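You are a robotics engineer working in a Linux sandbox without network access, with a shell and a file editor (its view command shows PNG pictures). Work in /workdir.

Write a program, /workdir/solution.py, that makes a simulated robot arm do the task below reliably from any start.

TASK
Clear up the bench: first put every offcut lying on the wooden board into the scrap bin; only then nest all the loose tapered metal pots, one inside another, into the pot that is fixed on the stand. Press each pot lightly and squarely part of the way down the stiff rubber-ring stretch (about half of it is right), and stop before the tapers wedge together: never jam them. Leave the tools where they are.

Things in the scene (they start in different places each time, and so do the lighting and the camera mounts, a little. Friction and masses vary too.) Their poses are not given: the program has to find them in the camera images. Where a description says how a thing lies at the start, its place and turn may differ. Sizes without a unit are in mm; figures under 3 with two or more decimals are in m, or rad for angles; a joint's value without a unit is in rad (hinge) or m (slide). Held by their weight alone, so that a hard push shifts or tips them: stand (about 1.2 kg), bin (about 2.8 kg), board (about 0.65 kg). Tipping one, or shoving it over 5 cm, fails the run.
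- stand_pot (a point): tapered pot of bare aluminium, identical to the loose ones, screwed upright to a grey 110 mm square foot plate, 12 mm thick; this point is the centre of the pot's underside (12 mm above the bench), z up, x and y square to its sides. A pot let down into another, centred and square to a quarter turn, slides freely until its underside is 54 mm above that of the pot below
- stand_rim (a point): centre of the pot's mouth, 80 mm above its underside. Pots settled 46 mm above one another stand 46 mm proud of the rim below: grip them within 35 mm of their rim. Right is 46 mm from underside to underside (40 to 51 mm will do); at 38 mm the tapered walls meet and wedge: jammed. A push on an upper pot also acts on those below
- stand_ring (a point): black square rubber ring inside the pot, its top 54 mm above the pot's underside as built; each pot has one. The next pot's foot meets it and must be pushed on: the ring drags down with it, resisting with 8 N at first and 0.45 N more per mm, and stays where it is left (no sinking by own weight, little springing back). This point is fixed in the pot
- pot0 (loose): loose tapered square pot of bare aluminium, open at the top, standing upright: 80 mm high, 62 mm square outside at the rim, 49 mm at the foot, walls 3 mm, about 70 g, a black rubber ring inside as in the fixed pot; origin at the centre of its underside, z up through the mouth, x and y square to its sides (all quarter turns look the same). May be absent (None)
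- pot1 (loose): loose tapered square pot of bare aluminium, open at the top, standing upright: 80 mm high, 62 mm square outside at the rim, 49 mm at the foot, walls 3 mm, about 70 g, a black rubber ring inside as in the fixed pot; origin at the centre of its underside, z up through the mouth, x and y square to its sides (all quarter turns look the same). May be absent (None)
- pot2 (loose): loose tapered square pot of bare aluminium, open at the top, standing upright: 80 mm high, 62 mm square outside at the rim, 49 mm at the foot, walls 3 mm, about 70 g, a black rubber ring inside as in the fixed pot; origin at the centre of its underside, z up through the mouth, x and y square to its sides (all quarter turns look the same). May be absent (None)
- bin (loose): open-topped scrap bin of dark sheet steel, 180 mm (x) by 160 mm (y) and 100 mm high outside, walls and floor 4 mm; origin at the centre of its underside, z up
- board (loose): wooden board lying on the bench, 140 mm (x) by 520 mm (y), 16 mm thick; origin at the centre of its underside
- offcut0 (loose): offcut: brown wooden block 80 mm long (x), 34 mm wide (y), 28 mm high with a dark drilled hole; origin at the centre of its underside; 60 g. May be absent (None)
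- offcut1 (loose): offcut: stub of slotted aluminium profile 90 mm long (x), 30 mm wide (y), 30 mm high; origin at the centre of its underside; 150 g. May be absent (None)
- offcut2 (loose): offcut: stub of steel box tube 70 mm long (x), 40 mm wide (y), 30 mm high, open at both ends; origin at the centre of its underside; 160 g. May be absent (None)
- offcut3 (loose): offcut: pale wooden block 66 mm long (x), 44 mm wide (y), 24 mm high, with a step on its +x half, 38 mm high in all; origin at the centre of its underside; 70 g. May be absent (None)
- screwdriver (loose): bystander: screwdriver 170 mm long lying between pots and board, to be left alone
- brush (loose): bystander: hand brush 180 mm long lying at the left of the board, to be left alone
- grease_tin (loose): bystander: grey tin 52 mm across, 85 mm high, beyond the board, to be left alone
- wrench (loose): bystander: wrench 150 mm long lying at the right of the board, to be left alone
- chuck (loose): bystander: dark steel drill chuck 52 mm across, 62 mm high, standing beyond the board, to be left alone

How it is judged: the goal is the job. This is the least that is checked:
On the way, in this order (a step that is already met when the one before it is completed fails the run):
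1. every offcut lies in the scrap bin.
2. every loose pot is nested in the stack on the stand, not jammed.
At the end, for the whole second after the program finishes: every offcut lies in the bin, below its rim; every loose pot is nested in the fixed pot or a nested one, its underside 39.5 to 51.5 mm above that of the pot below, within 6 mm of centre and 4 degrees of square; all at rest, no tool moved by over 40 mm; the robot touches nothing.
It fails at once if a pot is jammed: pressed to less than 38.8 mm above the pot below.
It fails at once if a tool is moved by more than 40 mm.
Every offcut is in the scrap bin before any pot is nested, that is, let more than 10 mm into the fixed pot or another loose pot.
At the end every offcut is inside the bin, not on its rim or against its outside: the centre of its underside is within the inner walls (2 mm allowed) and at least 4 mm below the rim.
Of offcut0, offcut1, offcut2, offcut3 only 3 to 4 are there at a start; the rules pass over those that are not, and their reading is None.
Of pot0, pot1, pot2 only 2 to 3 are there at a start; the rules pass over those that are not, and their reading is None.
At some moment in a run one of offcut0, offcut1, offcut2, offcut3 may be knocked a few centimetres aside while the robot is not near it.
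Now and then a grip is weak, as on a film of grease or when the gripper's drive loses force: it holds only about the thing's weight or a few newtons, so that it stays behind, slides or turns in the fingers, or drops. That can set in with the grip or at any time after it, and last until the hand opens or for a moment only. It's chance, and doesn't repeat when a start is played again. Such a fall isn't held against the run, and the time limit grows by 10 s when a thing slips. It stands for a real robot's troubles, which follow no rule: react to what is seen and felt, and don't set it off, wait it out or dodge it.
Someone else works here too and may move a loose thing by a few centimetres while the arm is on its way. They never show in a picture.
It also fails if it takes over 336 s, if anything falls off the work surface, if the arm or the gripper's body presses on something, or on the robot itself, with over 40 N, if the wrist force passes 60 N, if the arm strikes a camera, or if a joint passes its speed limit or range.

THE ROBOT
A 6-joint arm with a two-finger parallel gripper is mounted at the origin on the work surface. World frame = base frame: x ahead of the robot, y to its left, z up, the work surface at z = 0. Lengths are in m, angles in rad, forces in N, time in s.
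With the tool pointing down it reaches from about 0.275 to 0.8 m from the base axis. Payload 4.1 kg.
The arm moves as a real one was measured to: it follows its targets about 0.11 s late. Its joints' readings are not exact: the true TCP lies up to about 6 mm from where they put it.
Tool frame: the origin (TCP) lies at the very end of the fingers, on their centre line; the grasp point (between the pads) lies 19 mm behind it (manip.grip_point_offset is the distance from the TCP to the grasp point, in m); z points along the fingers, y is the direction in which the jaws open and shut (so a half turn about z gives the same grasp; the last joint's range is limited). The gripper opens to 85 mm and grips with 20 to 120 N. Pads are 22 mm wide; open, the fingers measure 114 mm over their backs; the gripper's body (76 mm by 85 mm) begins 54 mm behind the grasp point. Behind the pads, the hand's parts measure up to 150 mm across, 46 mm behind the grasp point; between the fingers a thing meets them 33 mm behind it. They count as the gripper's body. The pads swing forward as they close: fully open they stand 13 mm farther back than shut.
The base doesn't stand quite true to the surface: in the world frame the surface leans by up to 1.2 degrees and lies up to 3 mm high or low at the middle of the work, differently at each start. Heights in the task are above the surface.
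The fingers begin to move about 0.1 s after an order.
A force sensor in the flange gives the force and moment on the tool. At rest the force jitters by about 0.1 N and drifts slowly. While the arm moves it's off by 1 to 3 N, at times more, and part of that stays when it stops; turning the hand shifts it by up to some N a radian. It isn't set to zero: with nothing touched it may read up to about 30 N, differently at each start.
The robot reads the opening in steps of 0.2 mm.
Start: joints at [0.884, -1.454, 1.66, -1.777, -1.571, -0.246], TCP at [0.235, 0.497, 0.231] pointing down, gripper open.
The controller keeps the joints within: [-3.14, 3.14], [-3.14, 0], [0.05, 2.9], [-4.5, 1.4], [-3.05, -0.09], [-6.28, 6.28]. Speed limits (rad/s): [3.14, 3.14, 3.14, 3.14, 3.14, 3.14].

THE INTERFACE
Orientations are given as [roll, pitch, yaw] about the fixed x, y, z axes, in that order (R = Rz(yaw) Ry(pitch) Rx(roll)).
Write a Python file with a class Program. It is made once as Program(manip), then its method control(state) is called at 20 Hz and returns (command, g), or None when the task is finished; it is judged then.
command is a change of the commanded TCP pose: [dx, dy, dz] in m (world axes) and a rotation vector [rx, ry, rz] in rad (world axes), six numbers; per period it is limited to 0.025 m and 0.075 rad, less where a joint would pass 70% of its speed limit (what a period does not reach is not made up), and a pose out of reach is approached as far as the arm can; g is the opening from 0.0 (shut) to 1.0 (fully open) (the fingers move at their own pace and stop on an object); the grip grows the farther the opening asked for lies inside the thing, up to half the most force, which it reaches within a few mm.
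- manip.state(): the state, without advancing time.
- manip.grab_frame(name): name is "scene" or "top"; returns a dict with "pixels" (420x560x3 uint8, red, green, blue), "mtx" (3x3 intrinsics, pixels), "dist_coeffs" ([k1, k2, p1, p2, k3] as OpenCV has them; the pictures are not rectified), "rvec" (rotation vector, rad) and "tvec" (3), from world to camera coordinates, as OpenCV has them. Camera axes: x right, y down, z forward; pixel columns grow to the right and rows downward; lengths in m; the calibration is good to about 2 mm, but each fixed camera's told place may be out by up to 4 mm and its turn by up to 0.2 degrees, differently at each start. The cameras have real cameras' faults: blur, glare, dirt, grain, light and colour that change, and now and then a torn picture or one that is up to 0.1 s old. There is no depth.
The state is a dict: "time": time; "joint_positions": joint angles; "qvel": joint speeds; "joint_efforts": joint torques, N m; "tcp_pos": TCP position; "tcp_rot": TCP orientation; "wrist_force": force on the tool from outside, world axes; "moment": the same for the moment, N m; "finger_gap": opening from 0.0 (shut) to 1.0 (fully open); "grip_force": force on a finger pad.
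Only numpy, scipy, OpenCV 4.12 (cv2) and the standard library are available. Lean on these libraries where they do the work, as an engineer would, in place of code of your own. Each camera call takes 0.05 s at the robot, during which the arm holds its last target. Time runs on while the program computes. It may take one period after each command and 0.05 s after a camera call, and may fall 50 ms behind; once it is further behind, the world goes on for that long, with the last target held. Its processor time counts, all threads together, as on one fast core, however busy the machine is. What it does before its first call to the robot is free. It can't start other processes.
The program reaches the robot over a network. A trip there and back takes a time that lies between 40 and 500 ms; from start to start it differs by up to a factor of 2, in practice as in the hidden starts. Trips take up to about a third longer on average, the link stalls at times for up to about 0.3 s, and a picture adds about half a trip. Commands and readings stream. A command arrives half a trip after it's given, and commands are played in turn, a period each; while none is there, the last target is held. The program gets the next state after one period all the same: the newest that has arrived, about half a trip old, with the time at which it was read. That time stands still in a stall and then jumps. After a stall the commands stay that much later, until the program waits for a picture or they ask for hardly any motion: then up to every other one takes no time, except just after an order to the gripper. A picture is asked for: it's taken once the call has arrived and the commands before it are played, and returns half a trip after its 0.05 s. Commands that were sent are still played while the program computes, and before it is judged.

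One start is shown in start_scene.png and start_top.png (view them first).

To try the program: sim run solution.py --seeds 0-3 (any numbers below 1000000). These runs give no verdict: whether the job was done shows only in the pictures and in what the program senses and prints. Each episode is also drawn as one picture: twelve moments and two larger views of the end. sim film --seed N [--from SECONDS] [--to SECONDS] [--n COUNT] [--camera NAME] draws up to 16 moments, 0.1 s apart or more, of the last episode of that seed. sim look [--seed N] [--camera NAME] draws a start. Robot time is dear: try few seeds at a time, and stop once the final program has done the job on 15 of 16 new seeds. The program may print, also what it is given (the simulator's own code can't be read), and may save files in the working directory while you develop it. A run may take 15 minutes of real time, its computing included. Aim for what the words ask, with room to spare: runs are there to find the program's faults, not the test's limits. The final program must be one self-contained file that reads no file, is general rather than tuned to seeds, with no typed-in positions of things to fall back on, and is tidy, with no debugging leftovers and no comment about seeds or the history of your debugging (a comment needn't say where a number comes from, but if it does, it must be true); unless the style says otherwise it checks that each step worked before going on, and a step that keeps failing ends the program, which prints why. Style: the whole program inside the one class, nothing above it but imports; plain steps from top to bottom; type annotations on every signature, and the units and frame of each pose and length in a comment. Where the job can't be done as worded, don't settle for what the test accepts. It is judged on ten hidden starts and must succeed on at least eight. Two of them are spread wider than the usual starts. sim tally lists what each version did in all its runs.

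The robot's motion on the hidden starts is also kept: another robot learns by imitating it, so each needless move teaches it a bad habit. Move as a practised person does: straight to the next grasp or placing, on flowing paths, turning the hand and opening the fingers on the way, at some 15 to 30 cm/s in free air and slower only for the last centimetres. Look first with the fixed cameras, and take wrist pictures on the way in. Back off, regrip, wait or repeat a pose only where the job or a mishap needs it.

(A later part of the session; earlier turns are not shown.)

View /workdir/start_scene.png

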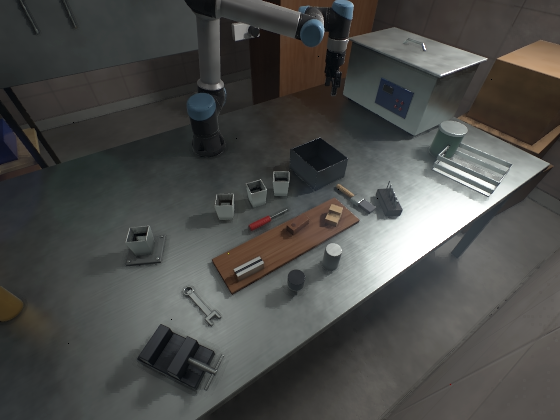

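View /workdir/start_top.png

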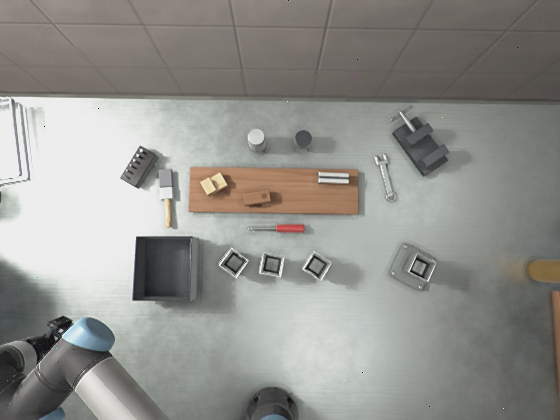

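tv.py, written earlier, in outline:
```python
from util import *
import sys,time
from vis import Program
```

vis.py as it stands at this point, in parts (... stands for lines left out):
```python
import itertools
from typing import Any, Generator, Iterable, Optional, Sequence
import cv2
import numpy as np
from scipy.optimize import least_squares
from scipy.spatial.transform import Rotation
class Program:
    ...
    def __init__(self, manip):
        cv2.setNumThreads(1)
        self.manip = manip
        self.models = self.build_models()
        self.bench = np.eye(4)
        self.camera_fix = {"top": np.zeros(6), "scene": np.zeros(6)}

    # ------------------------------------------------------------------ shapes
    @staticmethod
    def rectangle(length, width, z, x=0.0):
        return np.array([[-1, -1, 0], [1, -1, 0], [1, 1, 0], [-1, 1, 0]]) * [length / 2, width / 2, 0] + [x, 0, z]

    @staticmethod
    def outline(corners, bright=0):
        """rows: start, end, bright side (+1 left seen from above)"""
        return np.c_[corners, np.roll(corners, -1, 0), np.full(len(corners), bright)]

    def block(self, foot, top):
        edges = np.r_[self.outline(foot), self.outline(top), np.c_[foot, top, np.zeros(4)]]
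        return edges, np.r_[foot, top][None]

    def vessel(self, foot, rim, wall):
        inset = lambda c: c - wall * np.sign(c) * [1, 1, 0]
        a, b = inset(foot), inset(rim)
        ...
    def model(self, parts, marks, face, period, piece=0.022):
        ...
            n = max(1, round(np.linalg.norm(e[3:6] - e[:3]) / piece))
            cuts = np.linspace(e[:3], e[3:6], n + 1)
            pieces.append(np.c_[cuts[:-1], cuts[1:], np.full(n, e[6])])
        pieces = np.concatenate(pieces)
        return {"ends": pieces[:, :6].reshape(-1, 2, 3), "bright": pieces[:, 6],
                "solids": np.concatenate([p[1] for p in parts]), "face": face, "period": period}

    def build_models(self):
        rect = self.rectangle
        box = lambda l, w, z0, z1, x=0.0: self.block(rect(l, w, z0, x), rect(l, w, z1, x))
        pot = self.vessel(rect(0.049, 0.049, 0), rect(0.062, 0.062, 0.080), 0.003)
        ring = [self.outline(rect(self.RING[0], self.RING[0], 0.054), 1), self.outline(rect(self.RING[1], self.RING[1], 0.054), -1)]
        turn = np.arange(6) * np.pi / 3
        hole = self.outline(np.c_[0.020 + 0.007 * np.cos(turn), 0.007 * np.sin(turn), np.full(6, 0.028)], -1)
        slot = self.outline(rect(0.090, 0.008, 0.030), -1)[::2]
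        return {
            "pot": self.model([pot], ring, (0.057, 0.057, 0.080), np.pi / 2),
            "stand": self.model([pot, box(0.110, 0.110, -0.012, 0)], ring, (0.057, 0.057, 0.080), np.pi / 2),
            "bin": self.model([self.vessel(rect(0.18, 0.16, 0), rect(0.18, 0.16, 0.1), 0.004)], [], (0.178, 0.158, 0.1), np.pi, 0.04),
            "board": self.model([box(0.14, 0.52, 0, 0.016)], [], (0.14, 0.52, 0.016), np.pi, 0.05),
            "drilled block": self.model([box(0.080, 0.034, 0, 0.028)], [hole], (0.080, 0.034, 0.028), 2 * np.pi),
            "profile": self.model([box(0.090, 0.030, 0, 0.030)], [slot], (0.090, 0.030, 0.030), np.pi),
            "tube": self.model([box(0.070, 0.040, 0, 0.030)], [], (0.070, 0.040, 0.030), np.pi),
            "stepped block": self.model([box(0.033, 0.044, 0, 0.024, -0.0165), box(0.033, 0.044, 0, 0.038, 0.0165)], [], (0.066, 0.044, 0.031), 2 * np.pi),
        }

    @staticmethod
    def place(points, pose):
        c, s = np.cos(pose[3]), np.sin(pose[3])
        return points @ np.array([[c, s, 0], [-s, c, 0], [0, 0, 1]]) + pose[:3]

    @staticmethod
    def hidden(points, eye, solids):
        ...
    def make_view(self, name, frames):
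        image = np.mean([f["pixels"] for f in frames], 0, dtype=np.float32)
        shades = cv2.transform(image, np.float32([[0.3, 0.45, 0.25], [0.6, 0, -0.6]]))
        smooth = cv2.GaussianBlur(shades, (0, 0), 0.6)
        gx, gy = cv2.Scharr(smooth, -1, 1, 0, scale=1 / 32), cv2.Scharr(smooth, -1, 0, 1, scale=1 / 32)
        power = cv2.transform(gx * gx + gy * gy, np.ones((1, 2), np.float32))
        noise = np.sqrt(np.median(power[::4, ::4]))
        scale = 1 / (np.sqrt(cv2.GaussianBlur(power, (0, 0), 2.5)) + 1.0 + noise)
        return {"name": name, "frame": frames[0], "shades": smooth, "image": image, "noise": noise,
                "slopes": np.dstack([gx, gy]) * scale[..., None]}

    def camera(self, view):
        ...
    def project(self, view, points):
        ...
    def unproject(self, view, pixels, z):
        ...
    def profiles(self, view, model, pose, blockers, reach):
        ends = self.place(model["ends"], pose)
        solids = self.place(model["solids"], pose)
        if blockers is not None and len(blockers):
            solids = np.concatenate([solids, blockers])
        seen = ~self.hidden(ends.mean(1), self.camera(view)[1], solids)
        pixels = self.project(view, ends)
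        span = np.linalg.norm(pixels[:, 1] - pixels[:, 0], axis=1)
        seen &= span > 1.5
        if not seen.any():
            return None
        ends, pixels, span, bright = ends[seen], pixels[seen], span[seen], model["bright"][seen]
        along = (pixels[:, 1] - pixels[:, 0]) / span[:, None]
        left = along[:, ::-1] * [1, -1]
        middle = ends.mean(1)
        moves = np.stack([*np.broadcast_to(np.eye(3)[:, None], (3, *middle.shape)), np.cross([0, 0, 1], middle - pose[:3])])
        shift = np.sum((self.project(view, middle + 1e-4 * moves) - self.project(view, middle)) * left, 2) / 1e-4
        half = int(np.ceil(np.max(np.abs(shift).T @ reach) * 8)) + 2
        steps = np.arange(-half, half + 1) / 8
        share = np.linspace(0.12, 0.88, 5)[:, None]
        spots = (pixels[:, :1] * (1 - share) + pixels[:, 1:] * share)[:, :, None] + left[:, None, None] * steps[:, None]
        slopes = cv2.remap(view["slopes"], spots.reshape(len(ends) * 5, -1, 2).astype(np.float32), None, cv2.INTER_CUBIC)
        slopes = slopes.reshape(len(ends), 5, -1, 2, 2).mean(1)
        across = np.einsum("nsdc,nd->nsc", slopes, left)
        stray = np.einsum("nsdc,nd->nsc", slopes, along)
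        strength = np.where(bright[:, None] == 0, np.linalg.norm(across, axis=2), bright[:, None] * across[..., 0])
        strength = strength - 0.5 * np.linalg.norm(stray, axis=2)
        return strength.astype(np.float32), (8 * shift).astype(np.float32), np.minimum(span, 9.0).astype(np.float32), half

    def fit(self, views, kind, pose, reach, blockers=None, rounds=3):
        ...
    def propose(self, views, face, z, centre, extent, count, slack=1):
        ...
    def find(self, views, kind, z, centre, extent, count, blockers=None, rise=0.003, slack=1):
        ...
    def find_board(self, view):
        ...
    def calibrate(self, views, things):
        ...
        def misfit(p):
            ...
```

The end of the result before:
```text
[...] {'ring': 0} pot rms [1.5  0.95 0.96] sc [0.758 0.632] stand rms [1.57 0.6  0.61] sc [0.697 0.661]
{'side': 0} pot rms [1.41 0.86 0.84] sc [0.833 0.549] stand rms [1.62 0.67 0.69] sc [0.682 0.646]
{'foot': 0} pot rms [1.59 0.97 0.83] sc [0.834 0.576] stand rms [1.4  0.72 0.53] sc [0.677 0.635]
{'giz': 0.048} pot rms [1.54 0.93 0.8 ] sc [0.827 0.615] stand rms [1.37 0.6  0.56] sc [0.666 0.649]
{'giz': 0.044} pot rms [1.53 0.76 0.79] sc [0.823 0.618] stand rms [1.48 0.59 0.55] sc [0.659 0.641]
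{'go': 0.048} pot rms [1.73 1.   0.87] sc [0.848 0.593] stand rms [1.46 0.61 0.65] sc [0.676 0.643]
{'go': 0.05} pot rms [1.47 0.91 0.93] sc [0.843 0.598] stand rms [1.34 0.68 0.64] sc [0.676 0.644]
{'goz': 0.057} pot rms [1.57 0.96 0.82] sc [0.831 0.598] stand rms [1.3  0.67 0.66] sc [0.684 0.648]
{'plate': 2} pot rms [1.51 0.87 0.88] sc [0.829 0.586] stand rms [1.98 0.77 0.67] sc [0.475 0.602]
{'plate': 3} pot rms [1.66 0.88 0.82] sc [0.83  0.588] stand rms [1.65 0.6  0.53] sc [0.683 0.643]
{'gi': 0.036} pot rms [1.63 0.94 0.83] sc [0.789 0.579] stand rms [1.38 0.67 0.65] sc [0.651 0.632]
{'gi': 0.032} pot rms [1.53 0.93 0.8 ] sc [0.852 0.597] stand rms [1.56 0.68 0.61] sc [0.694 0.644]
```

```bash
cd /workdir; export OMP_NUM_THREADS=1 OPENBLAS_NUM_THREADS=1; sed -i 's/^base=.*/base=dict(ro=.066,rosign=1,ri=.054,gi=.033,giz=.047,go=.047,goz=.054,plate=1,ring=1,side=1,foot=1)/' t4.py; python3 t4.py "[{},dict(ro=.068),dict(ro=.067,ri=.055),dict(giz=.044),dict(go=.049,goz=.056)]"; for v in "s/strength - 0.5 \*/strength - 0.0 */" "s/(0, 0), 2.5)) + 1.0/(0, 0), 4)) + 1.0/" "s/(0, 0), 0.6)/(0, 0), 0.3)/" "s/(0, 0), 0.6)/(0, 0), 0.85)/" "s/2.5)) + 1.0/2.5)) + 4.0/"; do cp vis.py vis.bak; sed -i "$v" vis.py; echo $v; python3 t4.py "[{}]"; cp vis.bak vis.py; done
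```

```text
{} pot rms [1.28 0.8  0.82] sc [0.859 0.676] stand rms [1.46 0.65 0.55] sc [0.681 0.681]
{'ro': 0.068} pot rms [1.41 0.81 0.9 ] sc [0.826 0.705] stand rms [1.56 0.64 0.59] sc [0.664 0.697]
{'ro': 0.067, 'ri': 0.055} pot rms [1.34 0.85 0.87] sc [0.818 0.676] stand rms [1.52 0.64 0.62] sc [0.665 0.682]
{'giz': 0.044} pot rms [1.29 0.82 0.84] sc [0.855 0.675] stand rms [1.43 0.68 0.59] sc [0.672 0.674]
{'go': 0.049, 'goz': 0.056} pot rms [1.27 0.84 0.85] sc [0.87  0.681] stand rms [1.53 0.66 0.58] sc [0.683 0.684]
s/strength - 0.5 \*/strength - 0.0 data/ pics/
{} pot rms [1.19 0.77 0.85] sc [0.905 0.771] stand rms [1.46 0.66 0.53] sc [0.743 0.775]
s/(0, 0), 2.5)) + 1.0/(0, 0), 4)) + 1.0/
{} pot rms [1.33 0.74 0.8 ] sc [0.95  0.736] stand rms [1.32 0.63 0.52] sc [0.724 0.733]
s/(0, 0), 0.6)/(0, 0), 0.3)/
{} pot rms [1.12 0.76 0.73] sc [0.896 0.779] stand rms [1.27 0.55 0.55] sc [0.718 0.763]
s/(0, 0), 0.6)/(0, 0), 0.85)/
{} pot rms [1.83 0.91 0.98] sc [0.793 0.563] stand rms [2.15 0.64 0.55] sc [0.622 0.587]
s/2.5)) + 1.0/2.5)) + 4.0/
{} pot rms [1.25 0.74 0.81] sc [0.751 0.575] stand rms [1.19 0.64 0.51] sc [0.559 0.565]
```

```bash
cd /workdir; python3 - <<'E'
s=open('vis.py').read()
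s=s.replace("(0, 0), 0.6)","(0, 0), 0.4)").replace("(0, 0), 2.5)) + 1.0","(0, 0), 3.5)) + 2.0")
a=s.index('    def build_models'); b=s.index('    @staticmethod\n    def place')
s=s[:a]+'''    def build_models(self):
        rect = self.rectangle
        box = lambda l, w, z0, z1, x=0.0, bright=0: self.block(rect(l, w, z0, x), rect(l, w, z1, x), bright)
        square = lambda side, z, bright: self.outline(rect(side, side, z), bright)
        edges, walls = self.vessel(rect(0.049, 0.049, 0), rect(0.062, 0.062, 0.080), 0.003)
        pot = np.r_[edges[:8], square(0.066, 0.0805, 1), square(0.054, 0.0805, -1), square(0.047, 0.054, -1), square(0.033, 0.047, 1)], walls
        turn = np.arange(6) * np.pi / 3
        hole = self.outline(np.c_[0.022 + 0.008 * np.cos(turn), 0.008 * np.sin(turn), np.full(6, 0.028)], -1)
        slot = self.outline(rect(0.090, 0.008, 0.030), -1)[::2]
        return {
            "pot": self.model([pot], [], (0.054, 0.054, 0.080), np.pi / 2),
            "stand": self.model([pot, box(0.110, 0.110, -0.012, 0)], [], (0.054, 0.054, 0.080), np.pi / 2),
            "bin": self.model([self.vessel(rect(0.18, 0.16, 0), rect(0.18, 0.16, 0.1), 0.004)], [], (0.178, 0.158, 0.1), np.pi, 0.04),
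            "board": self.model([box(0.14, 0.52, 0, 0.016)], [], (0.14, 0.52, 0.016), np.pi, 0.05),
            "drilled block": self.model([box(0.080, 0.034, 0, 0.028, bright=1)], [hole], (0.080, 0.034, 0.028), 2 * np.pi),
            "profile": self.model([box(0.090, 0.030, 0, 0.030)], [slot], (0.090, 0.030, 0.030), np.pi),
            "tube": self.model([box(0.070, 0.040, 0, 0.030)], [], (0.070, 0.040, 0.030), np.pi),
            "stepped block": self.model([box(0.033, 0.044, 0, 0.024, -0.0165), box(0.033, 0.044, 0, 0.038, 0.0165, 1)], [], (0.066, 0.044, 0.031), 2 * np.pi),
        }

'''+s[b:]
s=s.replace('''def block(self, foot, top):
        edges = np.r_[self.outline(foot), self.outline(top), np.c_[foot, top, np.zeros(4)]]''','''def block(self, foot, top, bright=0):
        edges = np.r_[self.outline(foot), np.c_[foot, top, np.zeros(4)], self.outline(top, bright)]''')
open('vis.py','w').write(s)
E
cat > t5.py <<'E'
from tv import *
D=pickle.load(open('init.pkl','rb'))
def warm(p,v,pts):
    px=np.round(p.project(v,pts)).astype(int); c=np.median(v['image'][px[:,1],px[:,0]],0); return (c[0]-c[2])/(c.sum()+40),c.mean()
g=np.stack(np.meshgrid(np.linspace(-1,1,7),np.linspace(-1,1,5),[1]),-1).reshape(-1,3)
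for s in range(24):
    fr,_=load(s); p=Program(None); p.bench,p.camera_fix,th=D[s]
    V=[p.make_view(c,fr[c][:1]) for c in ('top','scene')]; b=th[0][1]
    wb=[warm(p,v,p.place(g*[.06,.24,.016],b)) for v in V]; w0=[warm(p,v,p.place(g*[.3,.4,0],b)) for v in V]
    print(s)
    for kind in ('drilled block','profile','tube','stepped block'):
        r=p.find(V,kind,.016,b[:2],(.15,.26),8,rise=0); o=[]
        for q,c in r:
            if all(np.hypot(*(q-x[0])[:2])>.02 for x in o): o.append((q,c))
        f=np.array(p.models[kind]['face'])*[.35,.35,1]
        print('   %-14s'%kind,'  '.join('(%.2f %5.2f|%.2f w %4.1f %4.1f)'%(*q[:2],c,*[(warm(p,v,p.place(g*f,q))[0]-z[0])/(w[0]-z[0]) for v,w,z in zip(V,wb,w0)]) for q,c in o[:4]))
E
export OMP_NUM_THREADS=1 OPENBLAS_NUM_THREADS=1; python3 t5.py
```

```text
0
   drilled block  (0.64 -0.05|0.84 w  1.5  1.5)  (0.61 -0.14|0.66 w -0.1 -0.0)  (0.68  0.14|0.46 w -0.1 -0.2)  (0.70  0.12|0.23 w -0.1  0.3)
   profile        (0.61 -0.14|1.11 w -0.1 -0.0)  (0.65 -0.06|0.48 w  1.5  1.4)  (0.64  0.23|0.37 w  1.1 -0.1)  (0.67  0.14|0.34 w -0.1 -0.2)
   tube           (0.68  0.14|1.09 w -0.1 -0.2)  (0.64 -0.06|0.63 w  1.5  1.4)  (0.68  0.10|0.61 w  0.2  0.4)  (0.70  0.10|0.57 w  0.4  0.4)
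   stepped block  (0.68  0.14|0.54 w -0.1 -0.2)  (0.63 -0.11|0.45 w  0.7  0.8)  (0.70  0.12|0.35 w  0.3  0.3)  (0.63 -0.05|0.31 w  1.5  1.3)
1
   drilled block  (0.65 -0.17|0.83 w  1.4  1.2)  (0.67  0.08|0.64 w -0.3 -0.2)  (0.67  0.20|0.55 w  0.8  0.7)  (0.69  0.17|0.47 w  0.9  0.8)
   profile        (0.66 -0.06|1.13 w -0.2 -0.2)  (0.65 -0.17|0.63 w  1.4  1.1)  (0.64 -0.20|0.46 w  1.0  0.7)  (0.67  0.21|0.43 w  0.9  0.7)
   tube           (0.67  0.07|1.31 w -0.3 -0.2)  (0.66  0.18|0.81 w  1.1  0.9)  (0.66 -0.17|0.71 w  1.4  1.1)  (0.68  0.06|0.65 w -0.3 -0.2)
   stepped block  (0.66  0.18|1.03 w  1.0  0.8)  (0.67  0.07|0.75 w -0.3 -0.2)  (0.65  0.07|0.74 w -0.1  0.8)  (0.69  0.19|0.73 w  1.0  0.7)
2
   drilled block  (0.65  0.15|0.90 w  1.2  1.1)  (0.67 -0.20|0.55 w -0.0 -0.0)  (0.64 -0.21|0.31 w  0.5  0.3)  (0.65  0.08|0.21 w  1.0  0.9)
   profile        (0.66  0.03|1.03 w -0.0 -0.1)  (0.65  0.16|0.52 w  1.2  1.1)  (0.65  0.18|0.38 w  1.2  1.1)  (0.67 -0.21|0.38 w -0.0 -0.1)
   tube           (0.66 -0.20|1.09 w -0.0 -0.1)  (0.65  0.15|0.67 w  1.2  1.1)  (0.66 -0.01|0.65 w  0.9  1.1)  (0.64 -0.00|0.60 w  0.9  1.1)
   stepped block  (0.66 -0.20|0.53 w  0.0 -0.0)  (0.65  0.15|0.40 w  1.2  1.1)  (0.68 -0.21|0.39 w  0.3 -0.0)  (0.68 -0.19|0.37 w  0.2 -0.0)
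3
   drilled block  (0.61 -0.15|0.85 w  1.0  1.0)  (0.64  0.21|0.63 w -0.0 -0.1)  (0.60 -0.02|0.57 w  0.9  0.8)  (0.57 -0.03|0.34 w  0.9  0.9)
   profile        (0.60  0.12|1.07 w -0.1 -0.1)  (0.63  0.19|0.46 w -0.0 -0.1)  (0.61 -0.15|0.45 w  1.0  1.0)  (0.64  0.21|0.45 w -0.0 -0.1)
   tube           (0.63  0.20|1.20 w -0.0  0.0)  (0.60 -0.03|0.90 w  0.9  0.8)  (0.60  0.08|0.69 w  0.9  1.2)  (0.58  0.09|0.65 w  0.8  1.1)
   stepped block  (0.60 -0.03|1.09 w  0.9  0.8)  (0.63  0.21|0.74 w -0.0 -0.1)  (0.62 -0.15|0.44 w  1.0  1.0)  (0.64  0.18|0.43 w  0.9 -0.1)
4
   drilled block  (0.67  0.07|0.59 w -0.1 -0.0)  (0.65 -0.07|0.41 w  1.0  1.0)  (0.65 -0.04|0.35 w  0.9  1.2)  (0.68  0.09|0.33 w  0.0  0.7)
   profile        (0.60  0.16|1.10 w  0.0  0.1)  (0.67  0.05|0.48 w -0.1 -0.0)  (0.70 -0.01|0.35 w  1.1  1.1)  (0.61  0.13|0.33 w  0.8  1.2)
   tube           (0.67  0.06|1.13 w -0.0 -0.0)  (0.66 -0.07|0.86 w  0.9  1.2)  (0.61  0.12|0.69 w  0.8  1.2)  (0.68  0.01|0.59 w  0.9  0.9)
   stepped block  (0.66 -0.07|1.10 w  1.0  1.1)  (0.67  0.06|0.60 w -0.0 -0.0)  (0.48 -0.14|0.45 w  0.0 -0.0)  (0.69 -0.09|0.43 w  1.0  1.1)
5
   drilled block  (0.63  0.24|0.73 w  0.9  1.2)  (0.66  0.15|0.69 w -0.1 -0.2)  (0.60  0.25|0.34 w  0.8  1.1)  (0.70 -0.00|0.27 w  0.9  1.1)
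   profile        (0.70  0.02|1.10 w -0.0 -0.1)  (0.69 -0.01|0.51 w  0.9  1.1)  (0.64  0.25|0.50 w  0.8  1.1)  (0.54  0.02|0.35 w -0.1  2.2)
   tube           (0.66  0.15|1.07 w -0.1 -0.3)  (0.69 -0.00|0.70 w  0.8  1.0)  (0.62  0.24|0.65 w  0.9  1.2)  (0.71 -0.01|0.60 w  0.8  1.0)
   stepped block  (0.66  0.15|0.54 w -0.1 -0.1)  (0.62  0.24|0.42 w  0.8  1.2)  (0.71 -0.01|0.39 w  0.9  1.0)  (0.67  0.13|0.35 w -0.0 -0.2)
6
   drilled block  (0.53 -0.19|0.62 w  1.4  1.6)  (0.58  0.16|0.60 w -0.0 -0.9)  (0.54 -0.07|0.49 w  0.0 -0.4)  (0.58  0.05|0.39 w  1.0  0.6)
   profile        (0.58  0.17|0.95 w -0.0 -0.9)  (0.61  0.17|0.42 w  1.0  0.2)  (0.53 -0.19|0.39 w  1.6  1.7)  (0.54 -0.07|0.34 w -0.0 -0.4)
   tube           (0.55 -0.07|1.15 w -0.1 -0.3)  (0.56  0.04|0.68 w  0.9  0.6)  (0.45  0.08|0.56 w  0.0 -0.5)  (0.54 -0.19|0.54 w  1.5  1.7)
   stepped block  (0.56  0.04|0.67 w  1.0  0.7)  (0.55 -0.07|0.59 w  0.0 -0.4)  (0.46  0.22|0.39 w -0.1 -0.5)  (0.55 -0.05|0.37 w  0.1 -0.4)
7
   drilled block  (0.56  0.26|0.90 w  1.0  0.9)  (0.60 -0.05|0.56 w -0.0 -0.1)  (0.61  0.06|0.52 w  1.0  1.1)  (0.63 -0.05|0.42 w  0.7 -0.1)
   profile        (0.57  0.13|1.19 w -0.0 -0.2)  (0.61 -0.07|0.45 w  0.0 -0.1)  (0.57  0.26|0.45 w  1.0  0.9)  (0.63  0.00|0.38 w  1.0  0.8)
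   tube           (0.60 -0.06|1.36 w -0.0 -0.1)  (0.61  0.05|0.78 w  1.0  1.0)  (0.56  0.25|0.75 w  1.0  0.9)  (0.58 -0.06|0.59 w  0.0  0.1)
   stepped block  (0.61  0.05|1.04 w  1.0  1.0)  (0.60 -0.05|0.87 w  0.0 -0.1)  (0.55  0.25|0.55 w  1.0  0.9)  (0.60 -0.08|0.48 w  0.1  0.8)
8
   drilled block  (0.67 -0.05|0.94 w  1.1  1.1)  (0.62  0.16|0.74 w -0.1  0.0)  (0.59  0.14|0.38 w  0.6  0.1)  (0.63  0.13|0.31 w  0.9  0.7)
   profile        (0.68 -0.19|1.22 w  0.1  0.1)  (0.66 -0.05|0.53 w  1.2  1.2)  (0.68 -0.06|0.45 w  1.1  1.2)  (0.61  0.14|0.42 w -0.0  0.0)
   tube           (0.62  0.15|1.26 w  0.0  0.0)  (0.68 -0.05|0.74 w  1.1  1.1)  (0.63  0.13|0.55 w  0.0 -0.0)  (0.70 -0.05|0.54 w  1.1  1.1)
   stepped block  (0.62  0.15|0.64 w -0.0  0.0)  (0.63  0.13|0.49 w  0.0  0.1)  (0.69 -0.05|0.47 w  1.1  1.1)  (0.64  0.22|0.21 w  0.9  0.8)
9
   drilled block  (0.65 -0.08|0.67 w  1.1  1.3)  (0.65 -0.19|0.53 w  0.7  1.0)  (0.67 -0.20|0.32 w  0.8  1.0)  (0.65  0.08|0.30 w  0.8  1.0)
   profile        (0.65 -0.17|1.13 w  0.1  0.0)  (0.64 -0.20|0.53 w  1.0  1.0)  (0.64 -0.08|0.52 w  1.1  1.3)  (0.53 -0.05|0.44 w  1.4 -0.1)
   tube           (0.67  0.09|0.70 w  1.1  0.8)  (0.65 -0.20|0.69 w  1.0  1.0)  (0.66  0.06|0.55 w  0.8  1.0)  (0.80 -0.11|0.50 w -0.2 -0.2)
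   stepped block  (0.67  0.09|0.83 w  1.0  0.9)  (0.63 -0.19|0.56 w  0.9  1.0)  (0.66 -0.20|0.48 w  1.0  1.0)  (0.65  0.06|0.45 w  0.7  1.1)
10
   drilled block  (0.67  0.18|0.90 w  1.2  1.0)  (0.67  0.07|0.61 w -0.1 -0.2)  (0.70  0.20|0.35 w  1.0  0.8)  (0.53 -0.04|0.26 w -0.0  1.9)
   profile        (0.66 -0.14|1.19 w  0.0 -0.1)  (0.68  0.15|0.59 w  0.9  0.7)  (0.67  0.18|0.57 w  1.2  1.0)  (0.69  0.03|0.47 w  0.9  0.6)
   tube           (0.67  0.06|1.27 w -0.0 -0.2)  (0.67  0.19|0.71 w  1.2  1.1)  (0.70  0.03|0.58 w  0.7  0.7)  (0.67  0.04|0.51 w -0.0 -0.2)
   stepped block  (0.67  0.06|0.64 w -0.1 -0.2)  (0.67  0.19|0.43 w  1.2  1.0)  (0.65  0.06|0.26 w -0.0  0.0)  (0.67  0.08|0.24 w  0.1 -0.0)
11
   drilled block  (0.70  0.10|0.90 w  1.3  1.1)  (0.69 -0.01|0.68 w -0.1 -0.1)  (0.67 -0.14|0.42 w  1.0  1.0)  (0.70  0.01|0.40 w  0.5  0.8)
   profile        (0.72  0.07|0.52 w  0.8  1.6)  (0.71  0.10|0.47 w  1.2  1.1)  (0.69 -0.02|0.47 w -0.1 -0.1)  (0.68 -0.01|0.42 w -0.1 -0.1)
   tube           (0.69 -0.01|1.31 w -0.1 -0.1)  (0.67 -0.14|0.93 w  1.0  0.9)  (0.70  0.10|0.70 w  1.2  1.1)  (0.70  0.00|0.55 w -0.1 -0.0)
   stepped block  (0.67 -0.14|1.11 w  1.0  0.9)  (0.69 -0.01|0.65 w -0.1 -0.1)  (0.70  0.00|0.48 w  0.0 -0.0)  (0.66 -0.01|0.45 w  0.7  0.3)
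12
   drilled block  (0.65  0.05|0.63 w -0.1 -0.1)  (0.66 -0.21|0.57 w  1.2  1.0)  (0.65  0.19|0.49 w  0.8  0.8)  (0.64  0.07|0.42 w  0.7  0.4)
   profile        (0.65 -0.21|0.69 w  1.2  1.0)  (0.64  0.05|0.53 w -0.1 -0.1)  (0.65  0.02|0.47 w  0.8  0.5)  (0.66  0.05|0.46 w -0.1 -0.1)
   tube           (0.65  0.05|1.29 w -0.1 -0.1)  (0.65  0.19|0.79 w  0.8  0.8)  (0.53 -0.12|0.79 w -0.1 -0.1)  (0.65  0.21|0.60 w  0.9  0.8)
   stepped block  (0.65  0.19|0.91 w  0.8  0.8)  (0.65  0.05|0.69 w -0.1 -0.1)  (0.64  0.03|0.47 w  0.2  0.1)  (0.52 -0.12|0.46 w -0.1 -0.1)
13
   drilled block  (0.63 -0.17|0.63 w -0.0 -0.1)  (0.68  0.21|0.39 w  0.9  0.8)  (0.71  0.22|0.33 w  0.9  0.7)  (0.62 -0.20|0.32 w  0.8 -0.1)
   profile        (0.68  0.09|0.99 w -0.1 -0.1)  (0.66  0.06|0.42 w  0.6  1.0)  (0.63 -0.17|0.39 w -0.0 -0.1)  (0.69  0.06|0.39 w  0.6  1.0)
   tube           (0.63 -0.18|1.17 w -0.0 -0.1)  (0.69  0.22|0.61 w  0.9  0.7)  (0.64 -0.24|0.50 w  0.6  1.1)  (0.65 -0.19|0.49 w  0.1 -0.1)
   stepped block  (0.69  0.21|0.71 w  0.8  0.7)  (0.63 -0.18|0.54 w -0.0 -0.1)  (0.65 -0.19|0.39 w  0.1 -0.1)  (0.70  0.23|0.35 w  0.9  0.3)
14
   drilled block  (0.69 -0.17|0.64 w  1.0  0.8)  (0.69 -0.06|0.61 w -0.1 -0.4)  (0.69 -0.04|0.52 w  0.0  0.9)  (0.64  0.20|0.45 w  0.8  0.8)
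   profile        (0.67  0.06|1.10 w -0.1 -0.3)  (0.70 -0.07|0.51 w -0.1 -0.4)  (0.68 -0.10|0.46 w  0.9  1.0)  (0.66 -0.09|0.45 w  0.9  1.1)
   tube           (0.69 -0.06|1.36 w -0.1 -0.4)  (0.64  0.19|0.75 w  0.8  0.8)  (0.71 -0.06|0.62 w -0.0 -0.3)  (0.67 -0.10|0.62 w  0.9  1.0)
   stepped block  (0.70 -0.06|0.86 w -0.1 -0.4)  (0.65  0.19|0.84 w  0.8  0.7)  (0.67 -0.07|0.64 w  0.1  0.5)  (0.70 -0.09|0.53 w  0.7 -0.3)
15
   drilled block  (0.66 -0.08|0.70 w  0.0 -0.1)  (0.64  0.16|0.60 w  1.0  1.3)  (0.61  0.03|0.44 w  0.7  0.8)  (0.64  0.01|0.38 w  0.8  0.8)
   profile        (0.65 -0.19|1.20 w  0.0 -0.0)  (0.63 -0.20|0.70 w  0.8  0.9)  (0.64 -0.08|0.44 w  0.0 -0.1)  (0.66 -0.08|0.35 w  0.0 -0.1)
   tube           (0.65 -0.08|1.28 w  0.0 -0.1)  (0.62  0.02|0.94 w  0.8  0.8)  (0.64  0.15|0.64 w  1.0  1.3)  (0.64 -0.10|0.58 w  0.0 -0.1)
   stepped block  (0.62  0.03|1.00 w  0.8  0.8)  (0.65 -0.08|0.68 w  0.0 -0.1)  (0.60  0.06|0.62 w  0.8  0.8)  (0.63 -0.01|0.35 w  0.9  0.7)
16
   drilled block  (0.68  0.21|0.64 w  1.2  2.5)  (0.64 -0.06|0.60 w -0.0 -0.1)  (0.69 -0.21|0.25 w  1.1  1.1)  (0.62 -0.05|0.25 w  0.3  0.8)
   profile        (0.68  0.21|0.40 w  1.2  2.6)  (0.64 -0.10|0.39 w  1.0 -0.4)  (0.65 -0.20|0.38 w  1.1  1.2)  (0.63 -0.06|0.36 w -0.1 -0.1)
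   tube           (0.64 -0.06|1.10 w -0.0 -0.2)  (0.66 -0.20|0.80 w  1.1  1.2)  (0.69  0.20|0.66 w  1.3  2.5)  (0.69  0.22|0.59 w  1.2  2.6)
   stepped block  (0.67 -0.20|0.95 w  1.1  1.2)  (0.64 -0.06|0.56 w -0.0 -0.2)  (0.69  0.20|0.38 w  1.1  2.5)  (0.69  0.23|0.32 w  1.1  2.5)
Traceback (most recent call last):
  File "/workdir/t5.py", line 9, in <module>
    wb=[warm(p,v,p.place(g*[.06,.24,.016],b)) for v in V]; w0=[warm(p,v,p.place(g*[.3,.4,0],b)) for v in V]
                                                               ~~~~^^^^^^^^^^^^^^^^^^^^^^^^^^^^
  File "/workdir/t5.py", line 4, in warm
    px=np.round(p.project(v,pts)).astype(int); c=np.median(v['image'][px[:,1],px[:,0]],0); return (c[0]-c[2])/(c.sum()+40),c.mean()
                                                           ~~~~~~~~~~^^^^^^^^^^^^^^^^^
IndexError: index 424 is out of bounds for axis 0 with size 420
```

```bash
cd /workdir; python3 - <<'E'
s=open('vis.py').read()
s=s.replace("strength = np.where(bright[:, None] == 0, np.linalg.norm(across, axis=2), bright[:, None] * across[..., 0])","strength = (1 - np.abs(bright[:, None])) * np.linalg.norm(across, axis=2) + bright[:, None] * across[..., 0]")
s=s.replace("0.028, bright=1)","0.028, bright=0.25)").replace("0.0165, 1)","0.0165, 0.5)")
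open('vis.py','w').write(s)
s=s.replace('''        self.camera_fix = {"top": np.zeros(6), "scene": np.zeros(6)}
''','''        self.camera_fix = {"top": np.zeros(6), "scene": np.zeros(6)}
        self.steps = self.job()
        self.opening = 1.0
        self.things = {}
''')
s+='''
    OFFCUTS=("profile","tube","stepped block","drilled block")
    def note(self,*a): print('%.1f'%self.state['time'],*a)
    def control(self, state):
        self.state = state
        return next(self.steps, None)

    def look(self, names=("top","scene")):
        views=[self.make_view(n, [self.manip.grab_frame(n)]) for n in names]
        self.state=self.manip.state()
        return views

    def tcp(self):
        p=(self.state["tcp_pos"]-self.bench[:3,3])@self.bench[:3,:3]
        return p
    def force(self):
        return np.asarray(self.state["wrist_force"])@self.bench[:3,:3]
    def gap(self): return 0.085*self.state["finger_gap"]

    def arm(self):
        q=self.state["joint_positions"]
        out,side,up=np.array([np.cos(q[0]),np.sin(q[0]),0]),np.array([-np.sin(q[0]),np.cos(q[0]),0]),np.array([0,0,1.])
        shoulder=0.1625*up
        elbow=shoulder+0.425*(np.cos(q[1])*out-np.sin(q[1])*up)
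        wrist=elbow+0.392*(np.cos(q[1]+q[2])*out-np.sin(q[1]+q[2])*up)
        links=[(shoulder+0.138*side,elbow+0.138*side,0.06),(elbow,elbow+0.138*side,0.06),(elbow,wrist,0.045),(wrist,wrist+0.133*side,0.048),(wrist+0.133*side,wrist+0.133*side+0.1*out,0.048)]
        solids=[]
        for a,b,r in links:
            axis=(b-a)/np.linalg.norm(b-a); u=side if abs(axis@side)<.5 else out
            ring=self.rectangle(2*r,2*r,0)@np.array([u,np.cross(axis,u),axis])
            solids.append(np.r_[a-r*axis+ring,b+r*axis+ring])
        solids=(np.array(solids)-self.bench[:3,3])@self.bench[:3,:3]
        rect=self.rectangle; half=self.gap()/2
        hand=[np.r_[rect(.08,.09,.07),rect(.09,.09,.30)]]
        for sign in (-1,1):
            hand.append(np.r_[rect(.024,.014,.002),rect(.024,.016,.045)]+[0,sign*(half+.007),0])
            hand.append(np.r_[rect(.03,.03,.04),rect(.042,.05,.08)]+[0,sign*(half+.010),0])
        return np.r_[solids,self.place(np.array(hand),np.r_[self.tcp(),self.goal[3]])]

    def blockers(self, but=None):
        return np.concatenate([self.arm()]+[self.place(self.models[k]["solids"],p) for n,(k,p) in self.things.items() if n!=but and k!='board'])

    def send(self, goal):
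        self.goal=np.array(goal,float)
        self.lean=0.85*self.lean+0.15*Rotation.from_matrix(self.bench[:3,:3]).as_rotvec()
        position=self.bench[:3,:3]@self.goal[:3]+self.bench[:3,3]
        turn=Rotation.from_rotvec(self.lean)*Rotation.from_euler("xyz",[np.pi,0,self.goal[3]])
        command=np.r_[position-self.sent[0],(turn*self.sent[1].inv()).as_rotvec()]
        self.sent=position,turn
        return command,self.opening

    def wait(self,seconds):
        for _ in range(round(seconds*20)): yield self.send(self.goal)

    def plan(self, points, yaw, blend=0.07, final=None, turn=(0,1)):
        """points: xyz waypoints"""
        corners=[self.goal[:3]]
        for p in points:
            if np.linalg.norm(p-corners[-1])>1e-4: corners.append(np.array(p,float))
        if len(corners)==1: corners.append(corners[0]+[0,0,1e-4])
        path=[corners[0]]
        t=np.linspace(0,1,20)[:,None]
        for a,b,c in zip(corners,corners[1:],corners[2:]):
            la=np.linalg.norm(b-path[-1]); lc=np.linalg.norm(c-b)
            p=b+(a-b)/np.linalg.norm(a-b)*min(blend,la*.98); q=b+(c-b)/lc*min(blend,lc*(.98 if c is corners[-1] else .5))
            path+=list((1-t)**2*p+2*t*(1-t)*b+t*t*q)
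        path=np.array(path+[corners[-1]])
        arc=np.r_[0,np.cumsum(np.linalg.norm(np.diff(path,axis=0),axis=1))]
        s=np.linspace(0,arc[-1],200); ds=s[1]
        path=np.stack([np.interp(s,arc,path[:,i]) for i in range(3)],1)
        start,stop=min(turn[0],.4*s[-1]),s[-1]-min(turn[1],.3*s[-1])
        share=np.clip((s-start)/(stop-start),0,1)
        yaws=self.goal[3]+(yaw-self.goal[3])*share*share*(3-2*share)
        bend=np.linalg.norm(np.gradient(np.gradient(path,ds,axis=0),ds,axis=0),axis=1)
        speed=np.minimum.reduce([np.full(200,.28),np.sqrt(1.0/(bend+1e-6)),1.2/(np.abs(np.gradient(yaws,ds))+1e-6)])
        if final: speed[s>s[-1]-final[0]]=np.minimum(speed[s>s[-1]-final[0]],final[1])
        speed[[0,-1]]=0
        speed=np.sqrt(np.min(speed**2+2*0.7*np.abs(s[:,None]-s),axis=1))
        times=np.r_[0,np.cumsum(2*ds/(speed[1:]+speed[:-1]))]
        ticks=np.linspace(0,times[-1],int(np.ceil(times[-1]*20))+1)[1:]
        return np.stack([np.interp(ticks,times,c) for c in np.c_[path,yaws].T],1)

    def move(self, points, yaw=None, limit=20, held=None, **kw):
        yaw=self.goal[3] if yaw is None else yaw
        kw.setdefault('turn',(0,0))
        base=self.force()
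        for goal in self.plan(points,yaw,**kw):
            yield self.send(goal)
            if np.linalg.norm(self.force()-base)>limit:
                self.note('BUMP',self.force()-base); return False
            if held and self.gap()<held-0.008:
                self.note('LOST',self.gap()); return False
        return True

    def close(self,opening):
        self.opening=opening
        gaps=[]
        for i in range(50):
            yield self.send(self.goal)
            gaps.append((self.state['time'],self.gap()))
            if i>4 and gaps[-1][0]>gaps[-3][0] and abs(gaps[-1][1]-gaps[-3][1])<.0005 and (self.state['grip_force']>5 or self.gap()<opening*.085+.002): break

    def nearest(self,yaw,period):
        return self.goal[3]+(yaw-self.goal[3]+period/2)%period-period/2

    def woodiness(self,views,kind,pose):
        grid=np.stack(np.meshgrid(np.linspace(-1,1,7),np.linspace(-1,1,5),[1]),-1).reshape(-1,3)
        board=self.things['board'][1]
        out=[]
        for v in views:
            w=[]
            for pts in (self.place(grid*self.models[kind]['face']*[.35,.35,1],pose),self.place(grid*[.06,.24,.016],board),self.place(grid*[.25,.4,0],board)):
                c=np.median(cv2.remap(v['image'],self.project(v,pts)[None].astype(np.float32),None,cv2.INTER_LINEAR)[0],0)
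                w.append((c[0]-c[2])/(c.sum()+40))
            out.append((w[0]-w[2])/max(w[1]-w[2],.02))
        return np.mean(out)

    def survey(self):
        V=self.look()
        b,_=self.find_board(V[0])
        self.calibrate(V,[('board',b,[.015,.015,0,.02])])
        R=[.008,.008,0,.06]
        T={'board':('board',self.fit(V,'board',b,[.006,.006,.002,.01])[0]),'bin':('bin',self.find(V,'bin',0,(.45,0),(.3,.6),2,rise=.008)[0][0])}
        r=[]
        for q,c in self.find(V,'pot',0.003,(.45,0),(.3,.6),14,rise=.008):
            if c>.52 and all(np.hypot(*(q-o)[:2])>.05 for o in r): r.append(q)
        k=np.argmax([self.fit(V,'stand',q,[.002,.002,.002,.03],rounds=1)[1]/self.fit(V,'pot',q,[.002,.002,.002,.03],rounds=1)[1] for q in r])
        T['stand']=('stand',r.pop(k))
        for i,q in enumerate(r): T['pot%d'%i]=('pot',q)
        self.calibrate(V,[(k,q,R) for k,q in T.values()])
        for n,(k,q) in T.items():
            q[2]=.012*(k=='stand'); T[n]=(k,self.fit(V,k,q,R,rounds=4)[0])
        self.things=T; b=T['board'][1]
        cand=[]
        for kind in self.OFFCUTS:
            for q,c in self.find(V,kind,.016,b[:2],(.15,.27),8,rise=0):
                loc=self.place(q[:3]-b[:3],np.r_[0,0,0,-b[3]])
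                if abs(loc[0])<.07 and abs(loc[1])<.26 and c>.5:
                    cand.append((c-.3*((self.woodiness(V,kind,q)>.45)!=('block' in kind)),kind,q))
        for c,kind,q in sorted(cand,key=lambda x:-x[0]):
            if c>.55 and kind not in T and all(np.hypot(*(q-T[o][1])[:2])>.055 for o in self.OFFCUTS if o in T):
                T[kind]=(kind,q); self.note(kind,round(c,2))
        for n in T: self.note(n,T[n][1].round(3))

    def track(self,V,name):
        kind,pose=self.things[name]; B=self.blockers(name)
        q,c=self.fit(V,kind,pose,[.003,.003,0,.04],B)
        r=[f for f in self.find(V,kind,pose[2],pose[:2],(.06,.06),4,B,rise=0)]
        if r and r[0][1]>c+.12:
            q,c=self.fit(V,kind,r[0][0],[.003,.003,0,.04],B); self.things[name]=(kind,q)
            self.note('MOVED',name,(q-pose).round(3),round(c,2)); return True
        self.note('track',name,(q-pose).round(4),round(c,2))
        return False

    def job(self):
        self.sent=np.array(self.state['tcp_pos']),Rotation.from_euler('xyz',self.state['tcp_rot'])
        self.lean=np.zeros(3)
        self.survey()
        self.goal=np.r_[self.tcp(),self.state['tcp_rot'][2]]
        T=self.things; n=0
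        up=lambda p,z:np.array([p[0],p[1],z])
        while True:
            left=[k for k in self.OFFCUTS if k in T]
            if not left: break
            name=min(left,key=lambda k:np.hypot(*(T[k][1]-self.goal)[:2]))
            w=self.models[name]['face'][1]; q=T[name][1]
            self.opening=min(1,(w+.032)/.085)
            z=max(self.goal[2],.15)
            yield from self.move([up(self.goal,z),up(q,.15),up(q,.085)],self.nearest(q[3],np.pi),turn=(.06,.02))
            if self.track(self.look(('scene',)),name):
                q=T[name][1]; yield from self.move([up(q,.085)],self.nearest(q[3],np.pi))
            yield from self.move([up(q,.024)],final=(.025,.06),limit=10)
            yield from self.close(0)
            self.note('grip',name,self.gap(),self.state['grip_force'])
            b=T['bin'][1]; yaw=self.nearest(b[3],np.pi/2)
            slot=self.place(np.array([[.012,.022,0],[-.012,-.022,0],[-.012,.022,0],[.012,-.022,0]])[n%4],np.r_[b[:3],yaw])
            ok=yield from self.move([up(q,.155),up(slot,.155),up(slot,.065+.025*(n>1))],yaw,held=w,turn=(.05,.06),blend=.06,final=(.02,.1))
            if not ok: return
            self.opening=(w+.014)/.085; n+=1; del T[name]
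            yield from self.wait(.1)
            V=self.look()
            for k in T:
                if k!='board': self.track(V,k)
        level=0
        while True:
            left=[k for k in T if k.startswith('pot')]
            if not left: break
            st=T['stand'][1]
            name=min(left,key=lambda k:np.hypot(*(T[k][1]-st)[:2])); q=T[name][1]
            def room(yaw):
                tips=self.place(np.array([[x,y,0] for x in(-.012,.012) for y in(-.06,.06)]),np.r_[q[:3],yaw])
                d=[1]
                for k,(kind,p) in T.items():
                    if k not in(name,'board'):
                        d.append(np.min(np.max(np.abs(self.place(tips-p[:3],np.r_[0,0,0,-p[3]])[:,:2])-np.array(self.models[kind]['face'][:2])/2,1)))
                return min(min(d),.03)-.003*abs(yaw-self.goal[3])
            yaw=max((self.nearest(q[3],np.pi),self.nearest(q[3]+np.pi/2,np.pi)),key=room)
            z=max(self.goal[2]+.05*(level>0),.15)
            yield from self.move([up(self.goal,z),up(q,z if np.hypot(*(q-st)[:2])<.17 else .16),up(q,.11)],yaw,turn=(.06,.02),blend=.05) if level else self.move([up(self.goal,z),up(q,.16),up(q,.11)],yaw,turn=(.06,.02))
            self.opening=1
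            yield from self.wait(.1)
            if self.track(self.look(('scene',)),name):
                q=T[name][1]; yield from self.move([up(q,.11)],self.nearest(q[3],np.pi/2))
            yield from self.move([up(q,.047)],final=(.04,.06),limit=10)
            yield from self.close(.056/.085)
            self.note('grip',name,self.gap(),self.state['grip_force'])
            del T[name]
            rim=st[2]+.08+.046*level; yaw=self.nearest(st[3],np.pi/2)
            hover=up(st,rim+.02+.047)
            ok=yield from self.move([up(q,hover[2]+.015),hover+[0,0,.015],hover],yaw,held=.062,turn=(.08,.02),blend=.05)
            if not ok: return
            yield from self.wait(.15)
            V=self.look()
            B=self.arm(); g=np.r_[self.tcp()-[0,0,.047],yaw]
            h,c=self.fit(V,'pot',g,[.008,.008,.008,0],B,4)
            h1,c1=self.fit(V[1:],'pot',g,[.008,.008,0,0],B,4)
            self.note('held',(h-g).round(4),round(c,2),(h1-g).round(4),round(c1,2),'sag',(self.tcp()-self.goal[:3]).round(4))
            off=h[:3]-self.goal[:3]
            aim=up(st,rim+.004)-off
            yield from self.move([aim])
            base=self.force(); contact=None; zc=rim-.026-off[2]
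            self.note('expect',zc)
            for i in range(200):
                f=self.force()-base
                g=self.goal.copy(); g[2]-=.0005
                if i==8: base=self.force()
                if contact is None and f[2]>6: contact=self.tcp()[2]; self.note('contact',contact,contact-zc,f.round(1))
                if contact and contact>zc+.015: self.note('RIM'); return
                if g[2]<(contact-.0075 if contact else zc-.012) or f[2]>18: break
                yield self.send(g)
            yield from self.wait(.5)
            self.note('pressed',self.tcp()[2]-zc,(self.force()-base).round(1))
            self.opening=1
            yield from self.wait(.6)
            level+=1
        yield from self.move([self.goal[:3]+[0,0,.08]])
        self.look()
'''
open('v1.py','w').write(s)
E
cat > wrap.py <<'E'

import pickle as _pk, time as _tm, traceback as _tb
_P=Program
class _M:
    def __init__(s,m,o): s.m=m; s.o=o; s.grip_point_offset=m.grip_point_offset
    def state(s): return s.m.state()
    def grab_frame(s,n):
        f=s.m.grab_frame(n); s.o._fr.append((n,dict(f),s.m.state(),np.array(getattr(s.o,'goal',np.zeros(4))),{k:(v[0],np.array(v[1])) for k,v in s.o.things.items()})); return f
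class Program(_P):
    def __init__(s,m):
        s._fr=[]; s._log=[]; _P.__init__(s,_M(m,s)); s._id=None
    def control(s,st):
        if s._id is None: s._id='%08d'%int(abs(st['wrist_force'][0])*1e6); print('ID',s._id)
        try: r=_P.control(s,st)
        except Exception: print(_tb.format_exc()); r=None
        s._log.append((st,np.array(getattr(s,'goal',np.zeros(4))),s.opening))
        if r is None:
            s.manip.grab_frame('top'); s.manip.grab_frame('scene')
            _pk.dump((s._fr,s._log,s.bench,s.camera_fix),open('/workdir/runs/t%s.pkl'%s._id,'wb'))
        return r
E
cat > go.sh <<'E'
#!/bin/bash
# usage: go.sh program seeds
cd /workdir; mkdir -p runs; cat $1 wrap.py > dev.py; sim run dev.py --seeds $2 > last.log; cat last.log >> all.log
python3 - <<'P'
import re,os
t=open('last.log').read()
for s,k in re.findall(r'seed (\d+):.*?ID (\d+)',t,re.S):
    if os.path.exists(f'runs/t{k}.pkl'): os.rename(f'runs/t{k}.pkl',f'runs/s{s}.pkl')
print(t)
P
E
chmod +x go.sh; time ./go.sh v1.py 1-2
```

```text
seed 1: ran (72.26 s, 2.67 s of it while the program computed)
  peaks (forces smoothed over 0.04 s; joint_speed as a share of its limit): {'wrist_N': 12.14, 'joint_speed': 0.41}; upsets: ['offcut2 knocked at 41.4 s']
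  printed:
    ID 00830122
    0.3 tube 1.32
    0.3 profile 1.14
    0.3 stepped block 1.06
    0.3 drilled block 0.92
    0.3 board [ 0.669  0.013  0.    -0.019]
    0.3 bin [0.387 0.322 0.    0.053]
    0.3 stand [ 0.394 -0.373  0.012  0.477]
    0.3 pot0 [0.429 0.159 0.    1.197]
    0.3 pot1 [0.427 0.019 0.    0.076]
    0.3 pot2 [ 0.437 -0.098  0.     0.603]
    0.3 tube [0.671 0.072 0.016 2.336]
    0.3 profile [ 0.658 -0.058  0.016  1.362]
    0.3 stepped block [0.663 0.179 0.016 0.393]
    0.3 drilled block [ 0.653 -0.171  0.016  2.386]
    4.3 MOVED stepped block [-0.004  0.008  0.     3.247] 0.98
    6.1 grip stepped block 0.042936943793911005 62.18074411153793
    8.8 track bin [-0.001   0.0013  0.     -0.0208] 0.99
    8.8 track stand [ 0.0002 -0.0002  0.      0.0011] 0.83
    8.8 track pot0 [-0.0001 -0.0003  0.      0.0021] 0.85
    8.8 track pot1 [-0.0002 -0.0002  0.     -0.0011] 0.87
    8.8 track pot2 [ 0.     -0.0002  0.     -0.0203] 0.82
    8.8 track tube [-0.0002  0.0002  0.     -0.0043] 1.33
    8.8 track profile [ 0.     -0.0001  0.      0.0037] 1.14
    8.8 track drilled block [ 0.0007 -0.0008  0.     -0.0005] 0.93
    11.7 track tube [-0.0004  0.0002  0.     -0.0011] 1.15
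    13.1 grip tube 0.038839227166276344 61.547197457402945
    16.2 track bin [-0.0015  0.      0.     -0.0043] 0.95
    16.2 track stand [ 0.0002 -0.0002  0.      0.0011] 0.82
    16.2 track pot0 [-0.0001 -0.0003  0.      0.0021] 0.86
    16.2 track pot1 [-0.0002 -0.0002  0.     -0.0011] 0.87
    16.2 track pot2 [ 0.     -0.0002  0.     -0.0203] 0.82
    16.2 track profile [-0.0002  0.0006  0.      0.0053] 1.14
    16.2 track drilled block [ 0.0007 -0.0008  0.     -0.0005] 0.93
    19.4 track profile [ 0.0004  0.0002  0.     -0.0096] 1.06
    20.8 grip profile 0.028862177985948475 63.063422441482544
    24.1 track bin [-0.0009  0.0002  0.     -0.0085] 0.88
    24.1 track stand [ 0.0002 -0.0002  0.      0.0011] 0.83
    24.1 track pot0 [ 0.0001 -0.0002  0.      0.0112] 0.83
    24.1 track pot1 [-0.0002 -0.0002  0.     -0.0011] 0.87
    24.1 track pot2 [ 0.     -0.0002  0.     -0.0203] 0.83
    24.1 track drilled block [ 0.0002 -0.0006  0.     -0.0011] 0.93
    27.4 track drilled block [ 0.0007 -0.0012  0.     -0.0064] 0.97
    28.8 grip drilled block 0.03295989461358314 59.77138638496399
    32.4 track bin [-0.0013 -0.0007  0.     -0.0053] 1.03
    32.4 track stand [ 0.0002 -0.0002  0.      0.0011] 0.82
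    32.4 track pot0 [-0.0001 -0.0003  0.      0.0021] 0.87
    32.4 track pot1 [-0.0002 -0.0002  0.     -0.0011] 0.87
    32.4 track pot2 [ 0.     -0.0002  0.     -0.0203] 0.82
    35.1 track pot2 [ 0.0011 -0.0006  0.      0.016 ] 0.52
    36.6 grip pot2 0.06021861826697891 62.71721343509853
    39.3 held [-0.0002 -0.0008 -0.003   0.    ] 0.73 [ 0.0028 -0.0009  0.      0.    ] 0.75 sag [-0.      0.     -0.0001]
    39.6 expect 0.1160769172997594
    42.9 contact 0.11627268958882876 0.0001957722890693625 [-1.5  2.1  8.3]
    43.8 pressed -0.006311599146773622 [-1.5  2.5 10.8]
    46.9 track pot1 [ 0.0005 -0.0009  0.     -0.0224] 0.73
    48.4 grip pot1 0.06021861826697891 63.05136976763606
    51.4 held [-0.0017 -0.0009 -0.0052  0.    ] 0.71 [ 0.0036 -0.0007  0.      0.    ] 0.71 sag [-0.      0.     -0.0001]
    51.7 expect 0.16429463898540783
    55.0 contact 0.1645579777311149 0.00026333874570708127 [-1.6  1.1  8.7]
    55.9 pressed -0.006072049305022115 [-3.5  0.9 12.6]
    59.5 track pot0 [ 0.0012 -0.0018  0.      0.0043] 0.83
    61.0 grip pot0 0.06004045667447307 63.15193170681596
    64.7 held [-0.0007  0.0012 -0.0038  0.    ] 0.79 [0.004  0.0012 0.     0.    ] 0.84 sag [-0.      0.     -0.0001]
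    65.0 expect 0.2088975475489501
    67.9 contact 0.21299793669297812 0.004100389144028022 [0.1 1.4 9.8]
    68.8 pressed -0.0021094885867301016 [-0.4  1.9 11.9]
seed 2: ran (36.14 s, 2.19 s of it while the program computed)
  peaks (forces smoothed over 0.04 s; joint_speed as a share of its limit): {'wrist_N': 26.19, 'joint_speed': 0.42}; upsets: ['bin was moved 19 mm at 8.9 s']
  printed:
    ID 00249265
    0.5 tube 1.07
    0.5 profile 1.04
    0.5 drilled block 0.92
    0.5 board [ 0.644 -0.009  0.     0.038]
    0.5 bin [ 0.448 -0.381  0.     0.139]
    0.5 stand [0.427 0.478 0.012 0.313]
    0.5 pot0 [0.365 0.242 0.    0.9  ]
    0.5 pot1 [ 0.465 -0.066  0.     0.884]
    0.5 pot2 [ 0.441 -0.239  0.     0.169]
    0.5 tube [ 0.665 -0.2    0.016  1.44 ]
    0.5 profile [0.656 0.029 0.016 2.995]
    0.5 drilled block [0.651 0.151 0.016 4.843]
    4.6 track drilled block [ 0.0008 -0.001   0.     -0.0011] 1.0
    6.3 grip drilled block 0.03278173302107728 61.42096281051636
    10.2 MOVED bin [ 0.017 -0.009  0.     0.003] 1.13
    10.2 track stand [-0.0002  0.0004  0.     -0.0043] 0.75
    10.2 track pot0 [ 0.0002  0.      0.     -0.0011] 0.9
    10.2 track pot1 [ 0.0002 -0.0001  0.      0.0117] 0.86
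    10.2 track pot2 [ 0.0008  0.0002  0.     -0.0037] 0.79
    10.2 track tube [-0.0002 -0.0001  0.      0.0107] 1.08
    10.2 track profile [-0.0002  0.0002  0.     -0.0011] 1.06
    12.8 track tube [ 0.0008 -0.0008  0.     -0.0027] 1.0
    14.3 grip tube 0.03866106557377049 63.41107249259949
    17.3 track bin [-0.0036 -0.0004  0.      0.0101] 1.09
    17.3 track stand [-0.0006  0.0002  0.     -0.0043] 0.75
    17.3 track pot0 [ 0.0002  0.      0.     -0.0011] 0.89
    17.3 track pot1 [ 0.0002 -0.0001  0.      0.0117] 0.86
    17.3 track pot2 [0.0005 0.     0.     0.0064] 0.77
    17.3 track profile [-0.0006  0.0002  0.     -0.0021] 1.06
    20.5 track profile [ 0.0002  0.      0.     -0.0021] 0.97
    22.0 grip profile 0.02868401639344262 62.35595941543579
    25.5 track bin [-0.0039 -0.0008  0.      0.0133] 1.0
    25.5 track stand [-0.0006  0.0002  0.     -0.0043] 0.75
    25.5 track pot0 [ 0.0002  0.      0.     -0.0011] 0.91
    25.5 track pot1 [-0.0003  0.      0.     -0.0053] 0.85
    25.5 track pot2 [ 0.0006  0.0002  0.     -0.0005] 0.78
    29.3 track pot0 [-0.0003  0.0008  0.     -0.0091] 0.8
    31.0 grip pot0 0.06004045667447307 63.20928247645497
    33.5 held [ 0.0044 -0.0049  0.0032  0.    ] 1.02 [ 0.0013 -0.0004  0.      0.    ] 1.02 sag [-0.     -0.     -0.0001]
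    33.9 expect 0.10992540956086393
    34.1 contact 0.14057212084712536 0.030646711286261438 [ 0.3 -1.5  6.7]
    34.1 RIM
seed 1 drawn, picture: /workdir/pics/film_28_1.png
seed 2 drawn, picture: /workdir/pics/film_28_2.png
2 run


real	1m42.855s
user	0m0.049s
sys	0m0.029s
```

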